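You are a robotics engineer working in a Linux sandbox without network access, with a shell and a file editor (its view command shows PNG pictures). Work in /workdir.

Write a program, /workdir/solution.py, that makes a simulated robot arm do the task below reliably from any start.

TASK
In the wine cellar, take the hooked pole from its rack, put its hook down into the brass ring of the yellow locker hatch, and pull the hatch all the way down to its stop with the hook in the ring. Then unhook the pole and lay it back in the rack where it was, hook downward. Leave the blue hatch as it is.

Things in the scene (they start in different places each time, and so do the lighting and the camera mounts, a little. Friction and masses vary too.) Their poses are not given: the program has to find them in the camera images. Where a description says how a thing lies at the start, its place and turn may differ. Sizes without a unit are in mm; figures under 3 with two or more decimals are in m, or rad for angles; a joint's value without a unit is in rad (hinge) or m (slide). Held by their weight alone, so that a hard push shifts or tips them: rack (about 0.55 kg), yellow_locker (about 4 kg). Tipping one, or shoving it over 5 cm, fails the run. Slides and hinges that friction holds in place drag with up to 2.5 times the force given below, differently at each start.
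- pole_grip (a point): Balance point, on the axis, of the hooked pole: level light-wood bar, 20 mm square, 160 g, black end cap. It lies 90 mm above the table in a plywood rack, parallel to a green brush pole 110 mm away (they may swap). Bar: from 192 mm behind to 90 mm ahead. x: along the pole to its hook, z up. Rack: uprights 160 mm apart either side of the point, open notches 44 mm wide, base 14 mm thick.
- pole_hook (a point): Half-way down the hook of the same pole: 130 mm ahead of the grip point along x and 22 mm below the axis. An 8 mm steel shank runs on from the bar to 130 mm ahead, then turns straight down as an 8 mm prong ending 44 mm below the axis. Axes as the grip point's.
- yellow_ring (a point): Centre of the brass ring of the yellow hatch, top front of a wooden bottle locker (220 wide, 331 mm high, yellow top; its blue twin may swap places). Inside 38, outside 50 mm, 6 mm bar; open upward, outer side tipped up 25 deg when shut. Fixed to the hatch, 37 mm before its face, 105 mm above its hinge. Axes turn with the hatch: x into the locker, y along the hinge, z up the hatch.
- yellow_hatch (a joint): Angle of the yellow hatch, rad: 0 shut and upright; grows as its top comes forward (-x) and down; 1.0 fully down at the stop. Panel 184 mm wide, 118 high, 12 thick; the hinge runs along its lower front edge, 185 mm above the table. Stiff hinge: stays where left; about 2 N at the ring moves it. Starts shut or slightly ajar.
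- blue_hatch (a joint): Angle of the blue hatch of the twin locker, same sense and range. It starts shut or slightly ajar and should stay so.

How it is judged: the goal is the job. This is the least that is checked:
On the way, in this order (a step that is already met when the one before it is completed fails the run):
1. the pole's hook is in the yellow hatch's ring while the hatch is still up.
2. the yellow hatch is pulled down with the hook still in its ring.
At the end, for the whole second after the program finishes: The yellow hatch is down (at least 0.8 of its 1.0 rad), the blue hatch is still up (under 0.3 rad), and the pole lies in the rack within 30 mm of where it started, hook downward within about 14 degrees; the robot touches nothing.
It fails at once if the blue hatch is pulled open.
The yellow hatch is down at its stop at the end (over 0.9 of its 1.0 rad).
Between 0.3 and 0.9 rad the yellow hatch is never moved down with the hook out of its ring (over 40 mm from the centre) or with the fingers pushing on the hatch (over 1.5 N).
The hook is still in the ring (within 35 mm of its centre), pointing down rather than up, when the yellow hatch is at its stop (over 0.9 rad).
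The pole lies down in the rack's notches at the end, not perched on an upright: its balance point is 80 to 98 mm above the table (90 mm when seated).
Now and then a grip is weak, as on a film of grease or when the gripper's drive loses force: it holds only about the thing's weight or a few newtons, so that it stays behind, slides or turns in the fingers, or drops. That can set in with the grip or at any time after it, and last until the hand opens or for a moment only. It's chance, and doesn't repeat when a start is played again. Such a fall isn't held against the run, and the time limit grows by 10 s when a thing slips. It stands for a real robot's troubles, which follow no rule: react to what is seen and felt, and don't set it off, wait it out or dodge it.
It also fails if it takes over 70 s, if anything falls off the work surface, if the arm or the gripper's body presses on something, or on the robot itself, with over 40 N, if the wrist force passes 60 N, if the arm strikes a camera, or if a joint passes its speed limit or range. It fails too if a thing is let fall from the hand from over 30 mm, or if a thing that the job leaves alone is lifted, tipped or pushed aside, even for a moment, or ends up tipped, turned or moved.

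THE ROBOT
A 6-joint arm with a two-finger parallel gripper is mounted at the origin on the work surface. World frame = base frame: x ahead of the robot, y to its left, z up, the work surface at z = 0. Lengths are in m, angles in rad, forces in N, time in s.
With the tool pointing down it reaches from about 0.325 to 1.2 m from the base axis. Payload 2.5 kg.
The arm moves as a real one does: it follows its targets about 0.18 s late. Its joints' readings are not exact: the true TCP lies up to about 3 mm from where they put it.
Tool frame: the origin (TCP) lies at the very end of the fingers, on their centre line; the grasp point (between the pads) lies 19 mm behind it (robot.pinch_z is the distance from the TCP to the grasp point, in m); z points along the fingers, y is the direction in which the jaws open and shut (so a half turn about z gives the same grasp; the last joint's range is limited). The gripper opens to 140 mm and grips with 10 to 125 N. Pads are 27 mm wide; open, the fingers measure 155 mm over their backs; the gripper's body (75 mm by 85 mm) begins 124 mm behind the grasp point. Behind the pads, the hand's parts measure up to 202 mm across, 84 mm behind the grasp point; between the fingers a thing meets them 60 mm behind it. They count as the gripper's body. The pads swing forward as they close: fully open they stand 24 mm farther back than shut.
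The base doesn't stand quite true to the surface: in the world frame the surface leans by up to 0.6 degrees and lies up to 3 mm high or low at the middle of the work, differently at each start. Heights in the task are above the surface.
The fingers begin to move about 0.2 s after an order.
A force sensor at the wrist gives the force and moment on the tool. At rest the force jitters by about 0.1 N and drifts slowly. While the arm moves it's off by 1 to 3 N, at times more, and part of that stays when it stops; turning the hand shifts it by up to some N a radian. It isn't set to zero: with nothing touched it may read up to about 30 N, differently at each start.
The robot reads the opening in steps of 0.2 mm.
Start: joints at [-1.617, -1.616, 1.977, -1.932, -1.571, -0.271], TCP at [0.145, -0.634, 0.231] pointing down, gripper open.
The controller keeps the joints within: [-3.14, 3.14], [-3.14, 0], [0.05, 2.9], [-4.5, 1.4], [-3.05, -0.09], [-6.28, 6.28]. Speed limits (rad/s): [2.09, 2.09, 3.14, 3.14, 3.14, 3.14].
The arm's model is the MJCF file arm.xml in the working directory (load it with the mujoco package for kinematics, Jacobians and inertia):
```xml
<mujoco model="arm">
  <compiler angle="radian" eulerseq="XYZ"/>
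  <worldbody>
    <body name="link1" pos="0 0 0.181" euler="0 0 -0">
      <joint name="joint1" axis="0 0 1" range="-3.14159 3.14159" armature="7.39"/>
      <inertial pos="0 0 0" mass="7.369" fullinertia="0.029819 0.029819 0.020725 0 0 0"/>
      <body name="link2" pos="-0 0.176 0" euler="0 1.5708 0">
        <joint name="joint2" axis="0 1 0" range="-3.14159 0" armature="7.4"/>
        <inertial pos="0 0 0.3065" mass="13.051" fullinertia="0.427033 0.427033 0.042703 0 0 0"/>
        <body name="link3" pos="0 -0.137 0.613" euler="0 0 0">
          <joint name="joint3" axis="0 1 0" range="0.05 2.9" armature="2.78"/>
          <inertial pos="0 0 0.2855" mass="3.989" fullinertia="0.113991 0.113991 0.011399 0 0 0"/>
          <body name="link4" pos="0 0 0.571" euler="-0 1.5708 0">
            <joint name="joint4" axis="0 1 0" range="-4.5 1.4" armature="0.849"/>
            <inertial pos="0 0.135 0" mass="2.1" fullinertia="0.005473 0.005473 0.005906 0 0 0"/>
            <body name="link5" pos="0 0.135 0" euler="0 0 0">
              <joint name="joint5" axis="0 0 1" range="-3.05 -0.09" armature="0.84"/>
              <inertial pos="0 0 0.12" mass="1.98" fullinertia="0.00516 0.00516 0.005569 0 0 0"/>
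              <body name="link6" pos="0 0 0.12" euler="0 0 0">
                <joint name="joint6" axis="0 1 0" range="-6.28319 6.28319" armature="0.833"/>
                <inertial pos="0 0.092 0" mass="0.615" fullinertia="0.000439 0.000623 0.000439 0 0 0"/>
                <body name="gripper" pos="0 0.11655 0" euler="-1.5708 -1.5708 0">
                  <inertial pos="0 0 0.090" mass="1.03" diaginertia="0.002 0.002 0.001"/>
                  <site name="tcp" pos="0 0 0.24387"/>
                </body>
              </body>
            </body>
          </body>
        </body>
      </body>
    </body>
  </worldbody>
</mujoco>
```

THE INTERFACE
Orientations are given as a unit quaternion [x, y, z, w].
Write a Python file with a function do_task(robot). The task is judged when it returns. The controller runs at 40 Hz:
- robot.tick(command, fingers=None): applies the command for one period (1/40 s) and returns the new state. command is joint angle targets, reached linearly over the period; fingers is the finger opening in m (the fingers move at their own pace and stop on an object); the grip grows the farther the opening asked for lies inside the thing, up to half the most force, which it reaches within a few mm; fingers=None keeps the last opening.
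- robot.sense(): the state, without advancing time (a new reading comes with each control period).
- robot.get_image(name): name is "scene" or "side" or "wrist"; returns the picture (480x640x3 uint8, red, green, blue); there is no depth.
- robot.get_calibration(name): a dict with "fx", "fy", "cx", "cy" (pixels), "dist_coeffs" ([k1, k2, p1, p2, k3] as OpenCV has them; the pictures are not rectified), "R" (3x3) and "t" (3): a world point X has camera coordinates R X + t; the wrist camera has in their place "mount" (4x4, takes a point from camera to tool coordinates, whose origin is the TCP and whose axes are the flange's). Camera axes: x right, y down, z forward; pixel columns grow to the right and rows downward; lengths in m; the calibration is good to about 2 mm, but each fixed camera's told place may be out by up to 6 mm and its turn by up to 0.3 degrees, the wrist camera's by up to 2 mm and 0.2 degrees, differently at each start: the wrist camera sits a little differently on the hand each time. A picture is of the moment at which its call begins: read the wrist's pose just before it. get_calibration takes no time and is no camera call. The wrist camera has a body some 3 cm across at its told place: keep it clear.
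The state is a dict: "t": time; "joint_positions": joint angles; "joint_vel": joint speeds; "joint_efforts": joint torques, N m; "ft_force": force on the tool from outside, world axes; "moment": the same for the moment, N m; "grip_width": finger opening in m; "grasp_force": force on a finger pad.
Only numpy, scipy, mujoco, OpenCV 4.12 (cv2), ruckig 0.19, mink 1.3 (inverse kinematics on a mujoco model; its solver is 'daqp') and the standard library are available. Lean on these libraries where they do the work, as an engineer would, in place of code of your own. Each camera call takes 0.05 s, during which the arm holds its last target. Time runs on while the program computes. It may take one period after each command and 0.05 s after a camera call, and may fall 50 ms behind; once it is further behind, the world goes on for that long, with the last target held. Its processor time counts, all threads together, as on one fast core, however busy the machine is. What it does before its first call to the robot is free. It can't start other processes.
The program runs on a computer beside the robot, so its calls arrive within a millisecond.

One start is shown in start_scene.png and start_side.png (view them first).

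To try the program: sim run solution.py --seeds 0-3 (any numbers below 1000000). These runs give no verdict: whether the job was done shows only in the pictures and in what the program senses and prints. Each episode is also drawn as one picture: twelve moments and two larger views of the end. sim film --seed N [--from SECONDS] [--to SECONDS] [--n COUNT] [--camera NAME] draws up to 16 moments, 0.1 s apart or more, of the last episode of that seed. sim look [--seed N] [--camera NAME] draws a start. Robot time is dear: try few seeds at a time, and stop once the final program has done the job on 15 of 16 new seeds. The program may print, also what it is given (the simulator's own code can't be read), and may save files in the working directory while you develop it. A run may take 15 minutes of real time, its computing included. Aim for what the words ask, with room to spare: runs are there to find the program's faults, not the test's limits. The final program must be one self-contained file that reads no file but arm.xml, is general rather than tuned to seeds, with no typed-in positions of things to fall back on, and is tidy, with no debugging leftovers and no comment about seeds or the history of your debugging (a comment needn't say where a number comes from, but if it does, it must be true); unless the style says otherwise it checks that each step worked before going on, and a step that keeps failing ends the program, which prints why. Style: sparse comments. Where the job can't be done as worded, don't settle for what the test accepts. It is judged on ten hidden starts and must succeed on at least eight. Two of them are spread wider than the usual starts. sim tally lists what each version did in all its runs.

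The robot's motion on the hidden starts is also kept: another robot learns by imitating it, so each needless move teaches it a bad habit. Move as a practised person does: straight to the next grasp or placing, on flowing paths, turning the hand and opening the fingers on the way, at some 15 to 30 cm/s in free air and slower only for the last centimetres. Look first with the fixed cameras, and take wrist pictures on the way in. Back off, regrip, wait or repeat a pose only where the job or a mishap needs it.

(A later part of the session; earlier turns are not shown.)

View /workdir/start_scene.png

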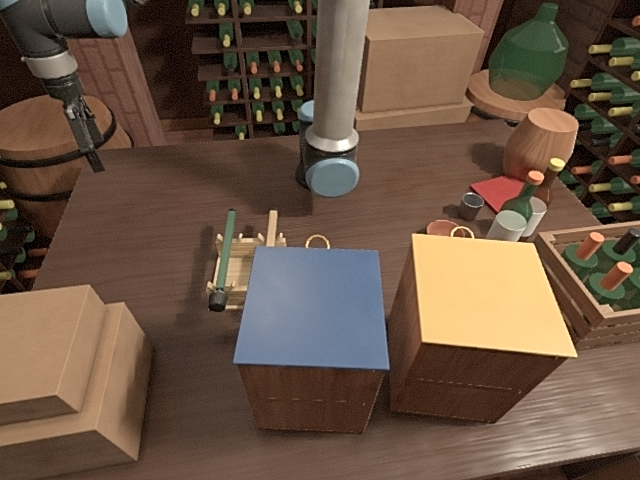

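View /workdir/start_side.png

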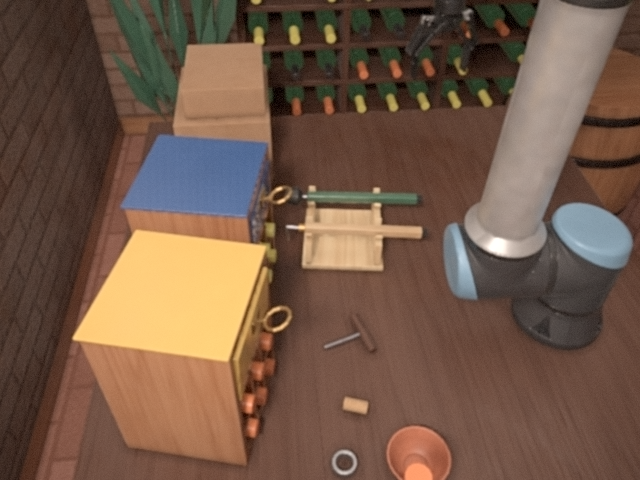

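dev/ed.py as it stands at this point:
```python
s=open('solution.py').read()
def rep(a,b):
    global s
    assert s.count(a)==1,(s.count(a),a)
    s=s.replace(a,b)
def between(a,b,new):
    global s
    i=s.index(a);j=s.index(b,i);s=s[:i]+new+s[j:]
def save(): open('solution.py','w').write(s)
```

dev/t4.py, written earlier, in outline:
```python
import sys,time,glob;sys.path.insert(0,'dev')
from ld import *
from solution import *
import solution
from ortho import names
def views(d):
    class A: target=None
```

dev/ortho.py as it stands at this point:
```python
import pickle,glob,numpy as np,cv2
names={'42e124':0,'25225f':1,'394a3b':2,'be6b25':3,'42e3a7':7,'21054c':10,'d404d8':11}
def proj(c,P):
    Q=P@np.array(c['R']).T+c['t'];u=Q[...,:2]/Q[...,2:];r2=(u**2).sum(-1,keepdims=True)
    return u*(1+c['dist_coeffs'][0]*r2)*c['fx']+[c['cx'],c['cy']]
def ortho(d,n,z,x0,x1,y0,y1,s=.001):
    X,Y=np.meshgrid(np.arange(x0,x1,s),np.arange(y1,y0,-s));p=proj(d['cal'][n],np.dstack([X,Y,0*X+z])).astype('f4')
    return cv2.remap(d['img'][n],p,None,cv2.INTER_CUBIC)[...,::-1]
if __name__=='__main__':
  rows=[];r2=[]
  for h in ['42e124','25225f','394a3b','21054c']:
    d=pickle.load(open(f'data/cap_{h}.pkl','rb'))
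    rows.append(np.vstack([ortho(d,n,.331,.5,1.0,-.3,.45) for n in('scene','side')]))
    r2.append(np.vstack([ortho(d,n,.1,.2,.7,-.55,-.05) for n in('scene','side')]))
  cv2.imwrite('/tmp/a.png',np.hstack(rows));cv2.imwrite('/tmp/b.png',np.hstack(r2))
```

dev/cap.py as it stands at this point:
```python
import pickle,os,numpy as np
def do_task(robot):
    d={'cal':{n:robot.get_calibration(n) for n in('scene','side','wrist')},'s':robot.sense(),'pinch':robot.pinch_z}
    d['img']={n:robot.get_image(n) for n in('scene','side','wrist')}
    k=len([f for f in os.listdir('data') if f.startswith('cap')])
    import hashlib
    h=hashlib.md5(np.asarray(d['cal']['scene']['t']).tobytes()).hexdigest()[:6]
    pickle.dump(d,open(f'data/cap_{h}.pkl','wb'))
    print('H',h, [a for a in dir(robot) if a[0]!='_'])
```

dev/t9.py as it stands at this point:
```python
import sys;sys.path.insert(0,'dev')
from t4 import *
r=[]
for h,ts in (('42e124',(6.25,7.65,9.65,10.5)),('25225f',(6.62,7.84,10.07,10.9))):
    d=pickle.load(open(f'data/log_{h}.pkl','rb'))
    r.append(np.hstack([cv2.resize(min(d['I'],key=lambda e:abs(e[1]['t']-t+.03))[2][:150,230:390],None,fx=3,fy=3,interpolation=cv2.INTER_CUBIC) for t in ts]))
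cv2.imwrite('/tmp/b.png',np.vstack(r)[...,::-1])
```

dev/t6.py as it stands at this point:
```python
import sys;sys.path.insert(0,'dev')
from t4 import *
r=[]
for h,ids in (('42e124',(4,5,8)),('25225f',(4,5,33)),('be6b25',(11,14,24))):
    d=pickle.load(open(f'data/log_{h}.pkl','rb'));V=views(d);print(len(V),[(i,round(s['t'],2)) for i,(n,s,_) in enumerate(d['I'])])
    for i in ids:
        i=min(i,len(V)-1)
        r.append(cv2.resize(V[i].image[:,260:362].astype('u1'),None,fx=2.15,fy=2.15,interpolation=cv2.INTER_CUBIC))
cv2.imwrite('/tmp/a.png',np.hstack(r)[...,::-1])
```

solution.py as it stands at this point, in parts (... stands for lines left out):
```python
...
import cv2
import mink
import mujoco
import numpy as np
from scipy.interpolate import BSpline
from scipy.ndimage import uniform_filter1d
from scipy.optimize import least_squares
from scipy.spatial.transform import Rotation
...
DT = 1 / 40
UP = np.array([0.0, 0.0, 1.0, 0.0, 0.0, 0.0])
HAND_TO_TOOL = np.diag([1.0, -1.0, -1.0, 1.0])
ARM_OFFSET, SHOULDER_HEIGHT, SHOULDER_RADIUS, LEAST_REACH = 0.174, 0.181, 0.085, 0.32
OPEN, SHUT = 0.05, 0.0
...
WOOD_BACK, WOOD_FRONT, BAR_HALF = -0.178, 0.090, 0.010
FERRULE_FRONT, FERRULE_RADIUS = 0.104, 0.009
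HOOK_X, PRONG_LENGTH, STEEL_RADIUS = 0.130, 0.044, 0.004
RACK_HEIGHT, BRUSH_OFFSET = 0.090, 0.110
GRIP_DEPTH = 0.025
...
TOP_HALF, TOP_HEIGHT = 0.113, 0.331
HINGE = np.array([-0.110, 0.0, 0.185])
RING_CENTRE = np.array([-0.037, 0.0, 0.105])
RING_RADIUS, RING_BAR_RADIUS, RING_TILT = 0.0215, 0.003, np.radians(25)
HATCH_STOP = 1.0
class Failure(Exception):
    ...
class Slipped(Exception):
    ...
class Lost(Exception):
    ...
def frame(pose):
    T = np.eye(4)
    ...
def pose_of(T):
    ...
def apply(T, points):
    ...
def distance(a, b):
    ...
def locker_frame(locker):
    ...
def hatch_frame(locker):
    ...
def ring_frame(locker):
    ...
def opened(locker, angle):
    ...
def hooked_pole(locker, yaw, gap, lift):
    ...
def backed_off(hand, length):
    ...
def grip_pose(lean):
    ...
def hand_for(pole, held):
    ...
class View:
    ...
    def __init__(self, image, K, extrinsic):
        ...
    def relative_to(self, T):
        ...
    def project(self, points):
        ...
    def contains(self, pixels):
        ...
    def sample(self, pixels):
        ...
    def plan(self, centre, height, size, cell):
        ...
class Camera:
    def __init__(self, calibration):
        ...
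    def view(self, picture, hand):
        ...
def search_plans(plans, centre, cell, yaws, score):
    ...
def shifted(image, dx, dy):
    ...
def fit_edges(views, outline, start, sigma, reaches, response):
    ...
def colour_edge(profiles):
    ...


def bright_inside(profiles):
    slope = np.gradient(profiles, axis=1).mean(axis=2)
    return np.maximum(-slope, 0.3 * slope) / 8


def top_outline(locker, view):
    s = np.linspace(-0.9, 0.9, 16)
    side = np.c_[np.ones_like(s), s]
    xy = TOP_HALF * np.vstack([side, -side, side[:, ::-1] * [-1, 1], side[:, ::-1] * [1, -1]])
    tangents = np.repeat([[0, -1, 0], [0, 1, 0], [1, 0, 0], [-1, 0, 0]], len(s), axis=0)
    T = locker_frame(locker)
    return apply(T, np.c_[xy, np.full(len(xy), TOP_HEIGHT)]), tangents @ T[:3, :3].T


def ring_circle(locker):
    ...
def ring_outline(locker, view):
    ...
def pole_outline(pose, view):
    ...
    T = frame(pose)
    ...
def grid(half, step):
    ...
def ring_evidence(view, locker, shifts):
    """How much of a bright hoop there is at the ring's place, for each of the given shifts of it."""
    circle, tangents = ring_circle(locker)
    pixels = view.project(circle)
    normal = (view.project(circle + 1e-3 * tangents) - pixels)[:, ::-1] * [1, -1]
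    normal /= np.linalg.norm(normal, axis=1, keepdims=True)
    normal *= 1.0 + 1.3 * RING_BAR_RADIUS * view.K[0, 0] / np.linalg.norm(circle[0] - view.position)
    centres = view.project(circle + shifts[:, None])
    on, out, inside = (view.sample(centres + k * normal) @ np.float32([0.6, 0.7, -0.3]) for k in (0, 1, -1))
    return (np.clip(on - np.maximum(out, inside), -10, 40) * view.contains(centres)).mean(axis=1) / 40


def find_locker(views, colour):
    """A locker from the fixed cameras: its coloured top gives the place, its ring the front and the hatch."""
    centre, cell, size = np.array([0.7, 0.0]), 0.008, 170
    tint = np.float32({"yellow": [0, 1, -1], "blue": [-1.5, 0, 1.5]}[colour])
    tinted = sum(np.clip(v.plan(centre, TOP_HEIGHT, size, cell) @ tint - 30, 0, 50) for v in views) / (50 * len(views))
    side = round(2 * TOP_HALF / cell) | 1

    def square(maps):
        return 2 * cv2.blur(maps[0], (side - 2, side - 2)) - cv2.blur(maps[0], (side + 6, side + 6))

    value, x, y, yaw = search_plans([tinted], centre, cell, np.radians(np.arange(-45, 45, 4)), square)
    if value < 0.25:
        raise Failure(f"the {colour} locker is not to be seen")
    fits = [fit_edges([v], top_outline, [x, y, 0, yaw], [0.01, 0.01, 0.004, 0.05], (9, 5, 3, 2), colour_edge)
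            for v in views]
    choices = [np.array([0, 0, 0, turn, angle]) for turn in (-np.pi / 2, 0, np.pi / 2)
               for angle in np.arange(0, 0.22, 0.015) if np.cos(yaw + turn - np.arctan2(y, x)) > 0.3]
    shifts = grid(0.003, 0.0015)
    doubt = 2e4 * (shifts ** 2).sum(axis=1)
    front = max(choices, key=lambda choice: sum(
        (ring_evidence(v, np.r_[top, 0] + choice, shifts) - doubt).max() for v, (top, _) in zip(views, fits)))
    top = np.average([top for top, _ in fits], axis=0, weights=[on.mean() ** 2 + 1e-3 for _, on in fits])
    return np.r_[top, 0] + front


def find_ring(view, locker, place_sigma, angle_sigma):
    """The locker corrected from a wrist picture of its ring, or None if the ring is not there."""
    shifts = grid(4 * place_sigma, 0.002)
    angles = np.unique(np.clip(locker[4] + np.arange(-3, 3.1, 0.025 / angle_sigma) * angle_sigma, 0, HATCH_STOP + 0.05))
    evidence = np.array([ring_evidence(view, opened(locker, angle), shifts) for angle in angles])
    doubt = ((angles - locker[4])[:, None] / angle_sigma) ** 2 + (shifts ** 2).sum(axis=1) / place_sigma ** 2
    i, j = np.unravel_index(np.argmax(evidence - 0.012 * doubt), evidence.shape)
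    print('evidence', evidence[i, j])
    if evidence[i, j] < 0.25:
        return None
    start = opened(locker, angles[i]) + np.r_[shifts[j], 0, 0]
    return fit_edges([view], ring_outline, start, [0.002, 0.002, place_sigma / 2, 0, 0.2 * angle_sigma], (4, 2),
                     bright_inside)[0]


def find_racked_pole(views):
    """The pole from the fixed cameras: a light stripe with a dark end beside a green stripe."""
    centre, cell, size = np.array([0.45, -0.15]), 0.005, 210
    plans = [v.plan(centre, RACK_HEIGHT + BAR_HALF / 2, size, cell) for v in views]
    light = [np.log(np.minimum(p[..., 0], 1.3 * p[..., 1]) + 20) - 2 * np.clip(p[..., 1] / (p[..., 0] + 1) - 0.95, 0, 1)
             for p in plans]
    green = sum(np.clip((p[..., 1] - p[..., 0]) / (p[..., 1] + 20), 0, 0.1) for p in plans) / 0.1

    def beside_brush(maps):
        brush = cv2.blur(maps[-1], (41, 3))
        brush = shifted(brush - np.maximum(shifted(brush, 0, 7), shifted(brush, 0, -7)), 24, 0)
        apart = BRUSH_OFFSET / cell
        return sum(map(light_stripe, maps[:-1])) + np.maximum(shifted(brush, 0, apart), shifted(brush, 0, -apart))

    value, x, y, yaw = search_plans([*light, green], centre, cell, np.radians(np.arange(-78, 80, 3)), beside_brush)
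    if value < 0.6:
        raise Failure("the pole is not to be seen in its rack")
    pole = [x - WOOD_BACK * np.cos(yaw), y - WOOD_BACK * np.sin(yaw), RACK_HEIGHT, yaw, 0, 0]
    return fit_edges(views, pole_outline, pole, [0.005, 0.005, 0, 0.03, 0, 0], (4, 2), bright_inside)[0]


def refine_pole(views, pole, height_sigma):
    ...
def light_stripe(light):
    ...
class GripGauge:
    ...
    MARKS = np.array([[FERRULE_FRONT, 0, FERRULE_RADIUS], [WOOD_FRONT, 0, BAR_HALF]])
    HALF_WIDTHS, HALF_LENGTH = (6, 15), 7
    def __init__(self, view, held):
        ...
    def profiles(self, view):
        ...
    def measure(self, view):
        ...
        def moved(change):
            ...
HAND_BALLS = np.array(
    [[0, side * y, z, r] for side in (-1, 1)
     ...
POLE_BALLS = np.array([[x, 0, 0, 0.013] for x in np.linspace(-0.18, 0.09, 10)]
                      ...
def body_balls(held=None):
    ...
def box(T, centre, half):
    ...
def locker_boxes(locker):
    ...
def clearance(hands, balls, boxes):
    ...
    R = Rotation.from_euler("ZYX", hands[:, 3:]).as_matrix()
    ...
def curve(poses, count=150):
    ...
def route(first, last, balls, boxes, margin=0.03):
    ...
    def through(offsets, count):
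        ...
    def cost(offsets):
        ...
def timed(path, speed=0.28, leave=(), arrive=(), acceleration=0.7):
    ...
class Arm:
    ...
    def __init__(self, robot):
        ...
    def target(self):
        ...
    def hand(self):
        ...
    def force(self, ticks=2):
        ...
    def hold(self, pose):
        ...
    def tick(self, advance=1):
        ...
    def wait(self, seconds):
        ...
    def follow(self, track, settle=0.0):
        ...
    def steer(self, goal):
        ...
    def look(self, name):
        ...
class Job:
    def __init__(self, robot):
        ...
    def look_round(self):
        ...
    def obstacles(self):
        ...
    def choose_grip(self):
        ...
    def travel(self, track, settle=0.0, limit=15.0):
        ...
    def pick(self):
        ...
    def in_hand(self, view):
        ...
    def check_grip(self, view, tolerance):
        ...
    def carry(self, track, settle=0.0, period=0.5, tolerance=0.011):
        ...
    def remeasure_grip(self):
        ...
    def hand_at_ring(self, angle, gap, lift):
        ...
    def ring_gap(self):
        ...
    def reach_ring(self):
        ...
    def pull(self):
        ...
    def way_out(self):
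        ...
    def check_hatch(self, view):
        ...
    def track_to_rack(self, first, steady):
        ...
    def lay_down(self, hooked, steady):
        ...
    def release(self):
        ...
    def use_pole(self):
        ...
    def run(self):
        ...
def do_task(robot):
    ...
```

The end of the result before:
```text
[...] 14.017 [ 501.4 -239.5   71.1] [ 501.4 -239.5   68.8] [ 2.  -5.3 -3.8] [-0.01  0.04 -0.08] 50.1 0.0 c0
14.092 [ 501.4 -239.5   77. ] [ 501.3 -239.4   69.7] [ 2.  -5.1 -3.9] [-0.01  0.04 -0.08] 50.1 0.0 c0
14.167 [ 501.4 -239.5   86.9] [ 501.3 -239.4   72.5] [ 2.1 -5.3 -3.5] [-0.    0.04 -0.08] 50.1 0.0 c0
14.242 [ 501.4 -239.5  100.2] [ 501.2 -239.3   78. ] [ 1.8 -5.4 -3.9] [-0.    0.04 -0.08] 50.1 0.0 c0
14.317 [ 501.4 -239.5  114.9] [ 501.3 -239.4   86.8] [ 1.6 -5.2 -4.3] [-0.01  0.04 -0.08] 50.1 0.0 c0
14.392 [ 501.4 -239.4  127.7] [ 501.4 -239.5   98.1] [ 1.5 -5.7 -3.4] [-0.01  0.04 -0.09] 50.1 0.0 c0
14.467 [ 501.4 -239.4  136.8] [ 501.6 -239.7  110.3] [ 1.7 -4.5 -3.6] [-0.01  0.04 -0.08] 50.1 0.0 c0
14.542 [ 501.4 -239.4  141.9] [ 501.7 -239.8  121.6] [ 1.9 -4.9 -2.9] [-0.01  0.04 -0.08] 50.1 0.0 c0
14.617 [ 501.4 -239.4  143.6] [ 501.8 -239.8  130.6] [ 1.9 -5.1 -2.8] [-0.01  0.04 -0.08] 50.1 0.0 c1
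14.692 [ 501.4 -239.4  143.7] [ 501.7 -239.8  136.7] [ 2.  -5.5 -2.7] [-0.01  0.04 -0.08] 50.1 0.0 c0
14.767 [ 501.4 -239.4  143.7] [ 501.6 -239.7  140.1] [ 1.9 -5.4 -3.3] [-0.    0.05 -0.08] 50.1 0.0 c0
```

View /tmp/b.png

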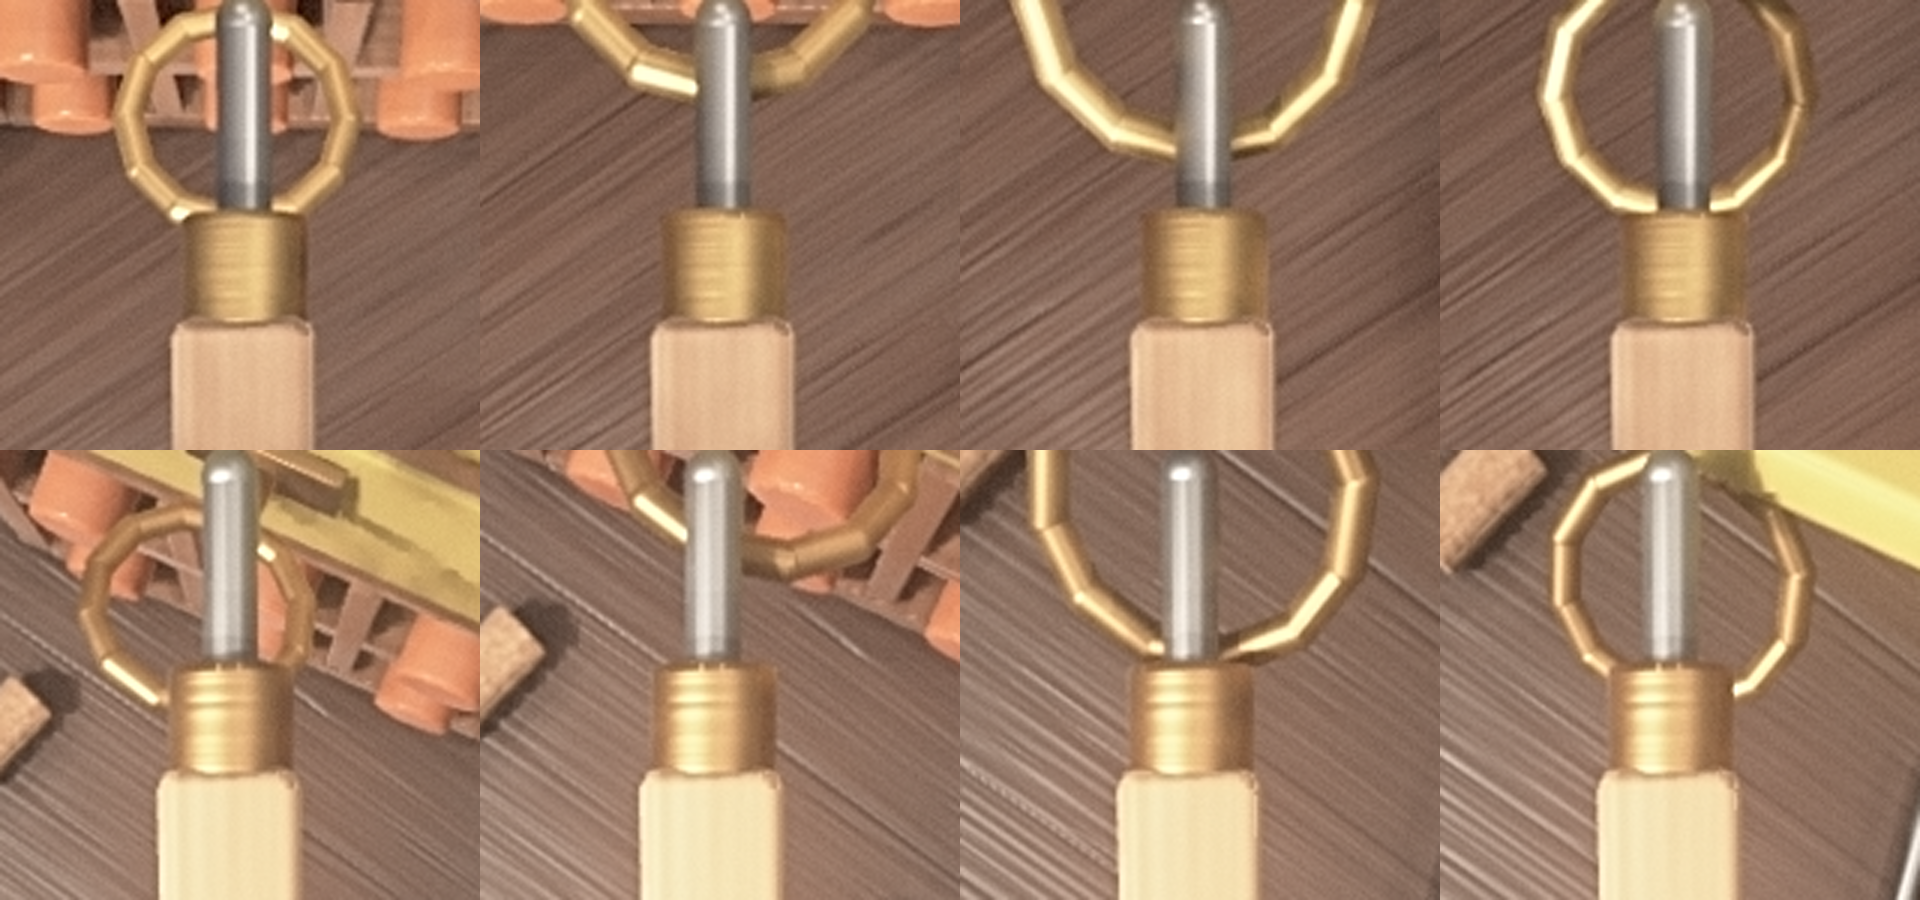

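```bash
cd /workdir; python - <<'E'
import sys;sys.path.insert(0,'dev')
from ed import *
between("    on, out, inside =","def find_locker",'''    on, out, inside = (view.sample(centres + k * normal) for k in (0, 1, -1))
    contrast = np.sqrt(np.maximum(((on - out) * (on - inside)).sum(axis=-1), 0))
    visible = view.contains(centres)
    return (np.minimum(contrast / 50, 1) * brassy(on) * visible).sum(axis=1) / np.maximum(visible.sum(axis=1), 16)


''')
rep("a bright hoop","a brass hoop")
rep("def top_outline",'''def brassy(colours):
    return np.clip(colours @ np.float32([-0.35, 1, -0.65]) / 10, 0, 1)


def brass_inside(profiles):
    return colour_edge(profiles) * np.roll(brassy(profiles), 2, axis=1)


def top_outline''')
rep("""(4, 2),
                     bright_inside)[0]


def find_racked""","""(3, 2),
                     brass_inside)[0]


def find_racked""")
save()
E
cat > dev/t10.py <<'E'
import sys;sys.path.insert(0,'dev')
from t4 import *
from ortho import names
import solution
for h,s in names.items():
    d=pickle.load(open(f'data/cap_{h}.pkl','rb'))
    V=[Camera(d['cal'][n]).view(d['img'][n],None) for n in('scene','side')]
    print(s,find_locker(V,'yellow'),find_locker(V,'blue'))
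r=[]
for h,th in (('42e124',6.25),('25225f',6.62)):
    d=pickle.load(open(f'data/log_{h}.pkl','rb'));V=views(d);L=find_locker(V[:2],'yellow');row=[]
    for i,(n,s,im) in enumerate(d['I']):
        if not th-.06<s['t']<10.95: continue
        z=fk(s['joint_positions'])[2,3]+.0245
        if s['t']<th+.01: L=X=find_ring(V[i],L,.004,.04);L0=L
        elif z>.28: continue
        else:
            A=np.linspace(0,1.1,50);a=np.interp(-z,[-hooked_pole(opened(L,a),0,0,0)[2] for a in A],A)
            t=time.process_time()
            X=find_ring(V[i],opened(L,a),.002,.001) if s['t']<10.1 else find_ring(V[i],opened(L,1),.001,.12)
        print(h,round(s['t'],2),X,None if X is None else (X-L0)[:3]*1e3)
        if X is None: continue
        im=cv2.resize(V[i].image[:130,230:390].astype('u1'),None,fx=2,fy=2,interpolation=cv2.INTER_CUBIC)
        for q in V[i].project(ring_outline(X,V[i])[0]): cv2.circle(im,(int((q[0]-230)*2+.5),int(q[1]*2+.5)),1,(0,0,255),-1)
        row.append(im)
    r+=(row[:1]+row[1:-1][:8:2]+row[-2:]+[im*0]*6)[:6]
cv2.imwrite('/tmp/a.png',np.vstack([np.hstack(r[:6]),np.hstack(r[6:])])[...,::-1])
E
python dev/t10.py
```

View /tmp/a.png

```text
0 [ 0.7721 -0.1988  0.0036 -0.5579  0.135 ] [ 0.7667  0.1542  0.0048 -0.0618  0.135 ]
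1 [ 0.6756  0.1522 -0.0002  0.2069  0.045 ] [ 0.8119 -0.1269 -0.0046  0.2397  0.135 ]
2 [ 0.6879 -0.2208 -0.0004 -0.0344  0.12  ] [ 0.7186  0.1377  0.0017 -0.1157  0.105 ]
3 [0.6757 0.3008 0.0024 0.0906 0.045 ] [ 0.719  -0.0246 -0.0006 -0.1591  0.09  ]
7 [0.7897 0.2362 0.0054 0.2184 0.105 ] [ 0.7683 -0.0979  0.0023 -0.2492  0.075 ]
10 [ 0.8076 -0.0476  0.0024  0.0379  0.15  ] [ 0.7647  0.2359  0.0036 -0.1579  0.12  ]
11 [ 0.6562 -0.1716  0.0031  0.1227  0.09  ] [ 0.6936  0.1135 -0.001   0.0431  0.075 ]
evidence 0.9144499037000868
42e124 6.25 [ 0.7716 -0.2003  0.0035 -0.5579  0.142 ] [0. 0. 0.]
evidence 0.6485345363616943
42e124 8.15 [ 0.7727 -0.199   0.0036 -0.5579  0.4849] [1.1432 1.2575 0.0703]
evidence 0.6875
42e124 8.4 [ 0.7715 -0.2007  0.0035 -0.5579  0.6117] [-0.1478 -0.4391  0.0164]
evidence 0.7243252992630005
42e124 8.65 [ 0.7686 -0.1997  0.0035 -0.5579  0.7341] [-2.9916  0.6113 -0.0103]
evidence 0.8125
42e124 8.9 [ 0.7724 -0.198   0.0035 -0.5579  0.8522] [ 0.7566  2.256  -0.0003]
evidence 0.8125
42e124 9.15 [ 0.7723 -0.1979  0.0035 -0.5579  0.9433] [ 0.6865  2.3966 -0.0034]
evidence 0.8125
42e124 9.4 [ 0.7723 -0.198   0.0036 -0.5579  0.9797] [0.7187 2.3486 0.0466]
evidence 0.8125
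42e124 9.65 [ 0.7725 -0.1979  0.0036 -0.5579  1.0047] [0.8562 2.38   0.0517]
evidence 0.9037850028590152
42e124 10.28 [ 0.7703 -0.1994  0.0035 -0.5579  1.0422] [-1.2547  0.8807 -0.0014]
evidence 0.9130434782608695
42e124 10.53 [ 0.7733 -0.2     0.0036 -0.5579  0.9971] [1.6462 0.3155 0.0458]
evidence 0.4805672764778137
25225f 6.62 [ 0.6722  0.1542 -0.0004  0.2069  0.0236] [0. 0. 0.]
evidence 0.75
25225f 8.57 [ 0.6672  0.1519 -0.0005  0.2069  0.3703] [-5.0008 -2.2263 -0.021 ]
evidence 0.8607148002175724
25225f 8.82 [ 0.6657  0.1511 -0.0005  0.2069  0.5012] [-6.5215 -3.0609 -0.1108]
evidence 0.9133681689991671
25225f 9.07 [ 0.6662  0.1541 -0.0005  0.2069  0.6285] [-5.9636 -0.0325 -0.0508]
evidence 0.9205983666812673
25225f 9.32 [ 0.6667  0.1547 -0.0006  0.2069  0.7505] [-5.54    0.5054 -0.1747]
evidence 0.8750985089470359
25225f 9.57 [ 0.6683  0.152  -0.0004  0.2069  0.869 ] [-3.9145 -2.1395  0.0305]
evidence 0.8454249886905446
25225f 9.82 [ 0.6689  0.1522 -0.0004  0.2069  0.9439] [-3.339  -1.9458  0.0546]
evidence 0.8790586134966683
25225f 10.07 [ 0.6681  0.1513 -0.0005  0.2069  0.9751] [-4.0745 -2.8641 -0.0884]
evidence 0.7929923016092052
25225f 10.72 [ 0.6696  0.1542 -0.0004  0.2069  1.041 ] [-2.5804  0.0615  0.0367]
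```

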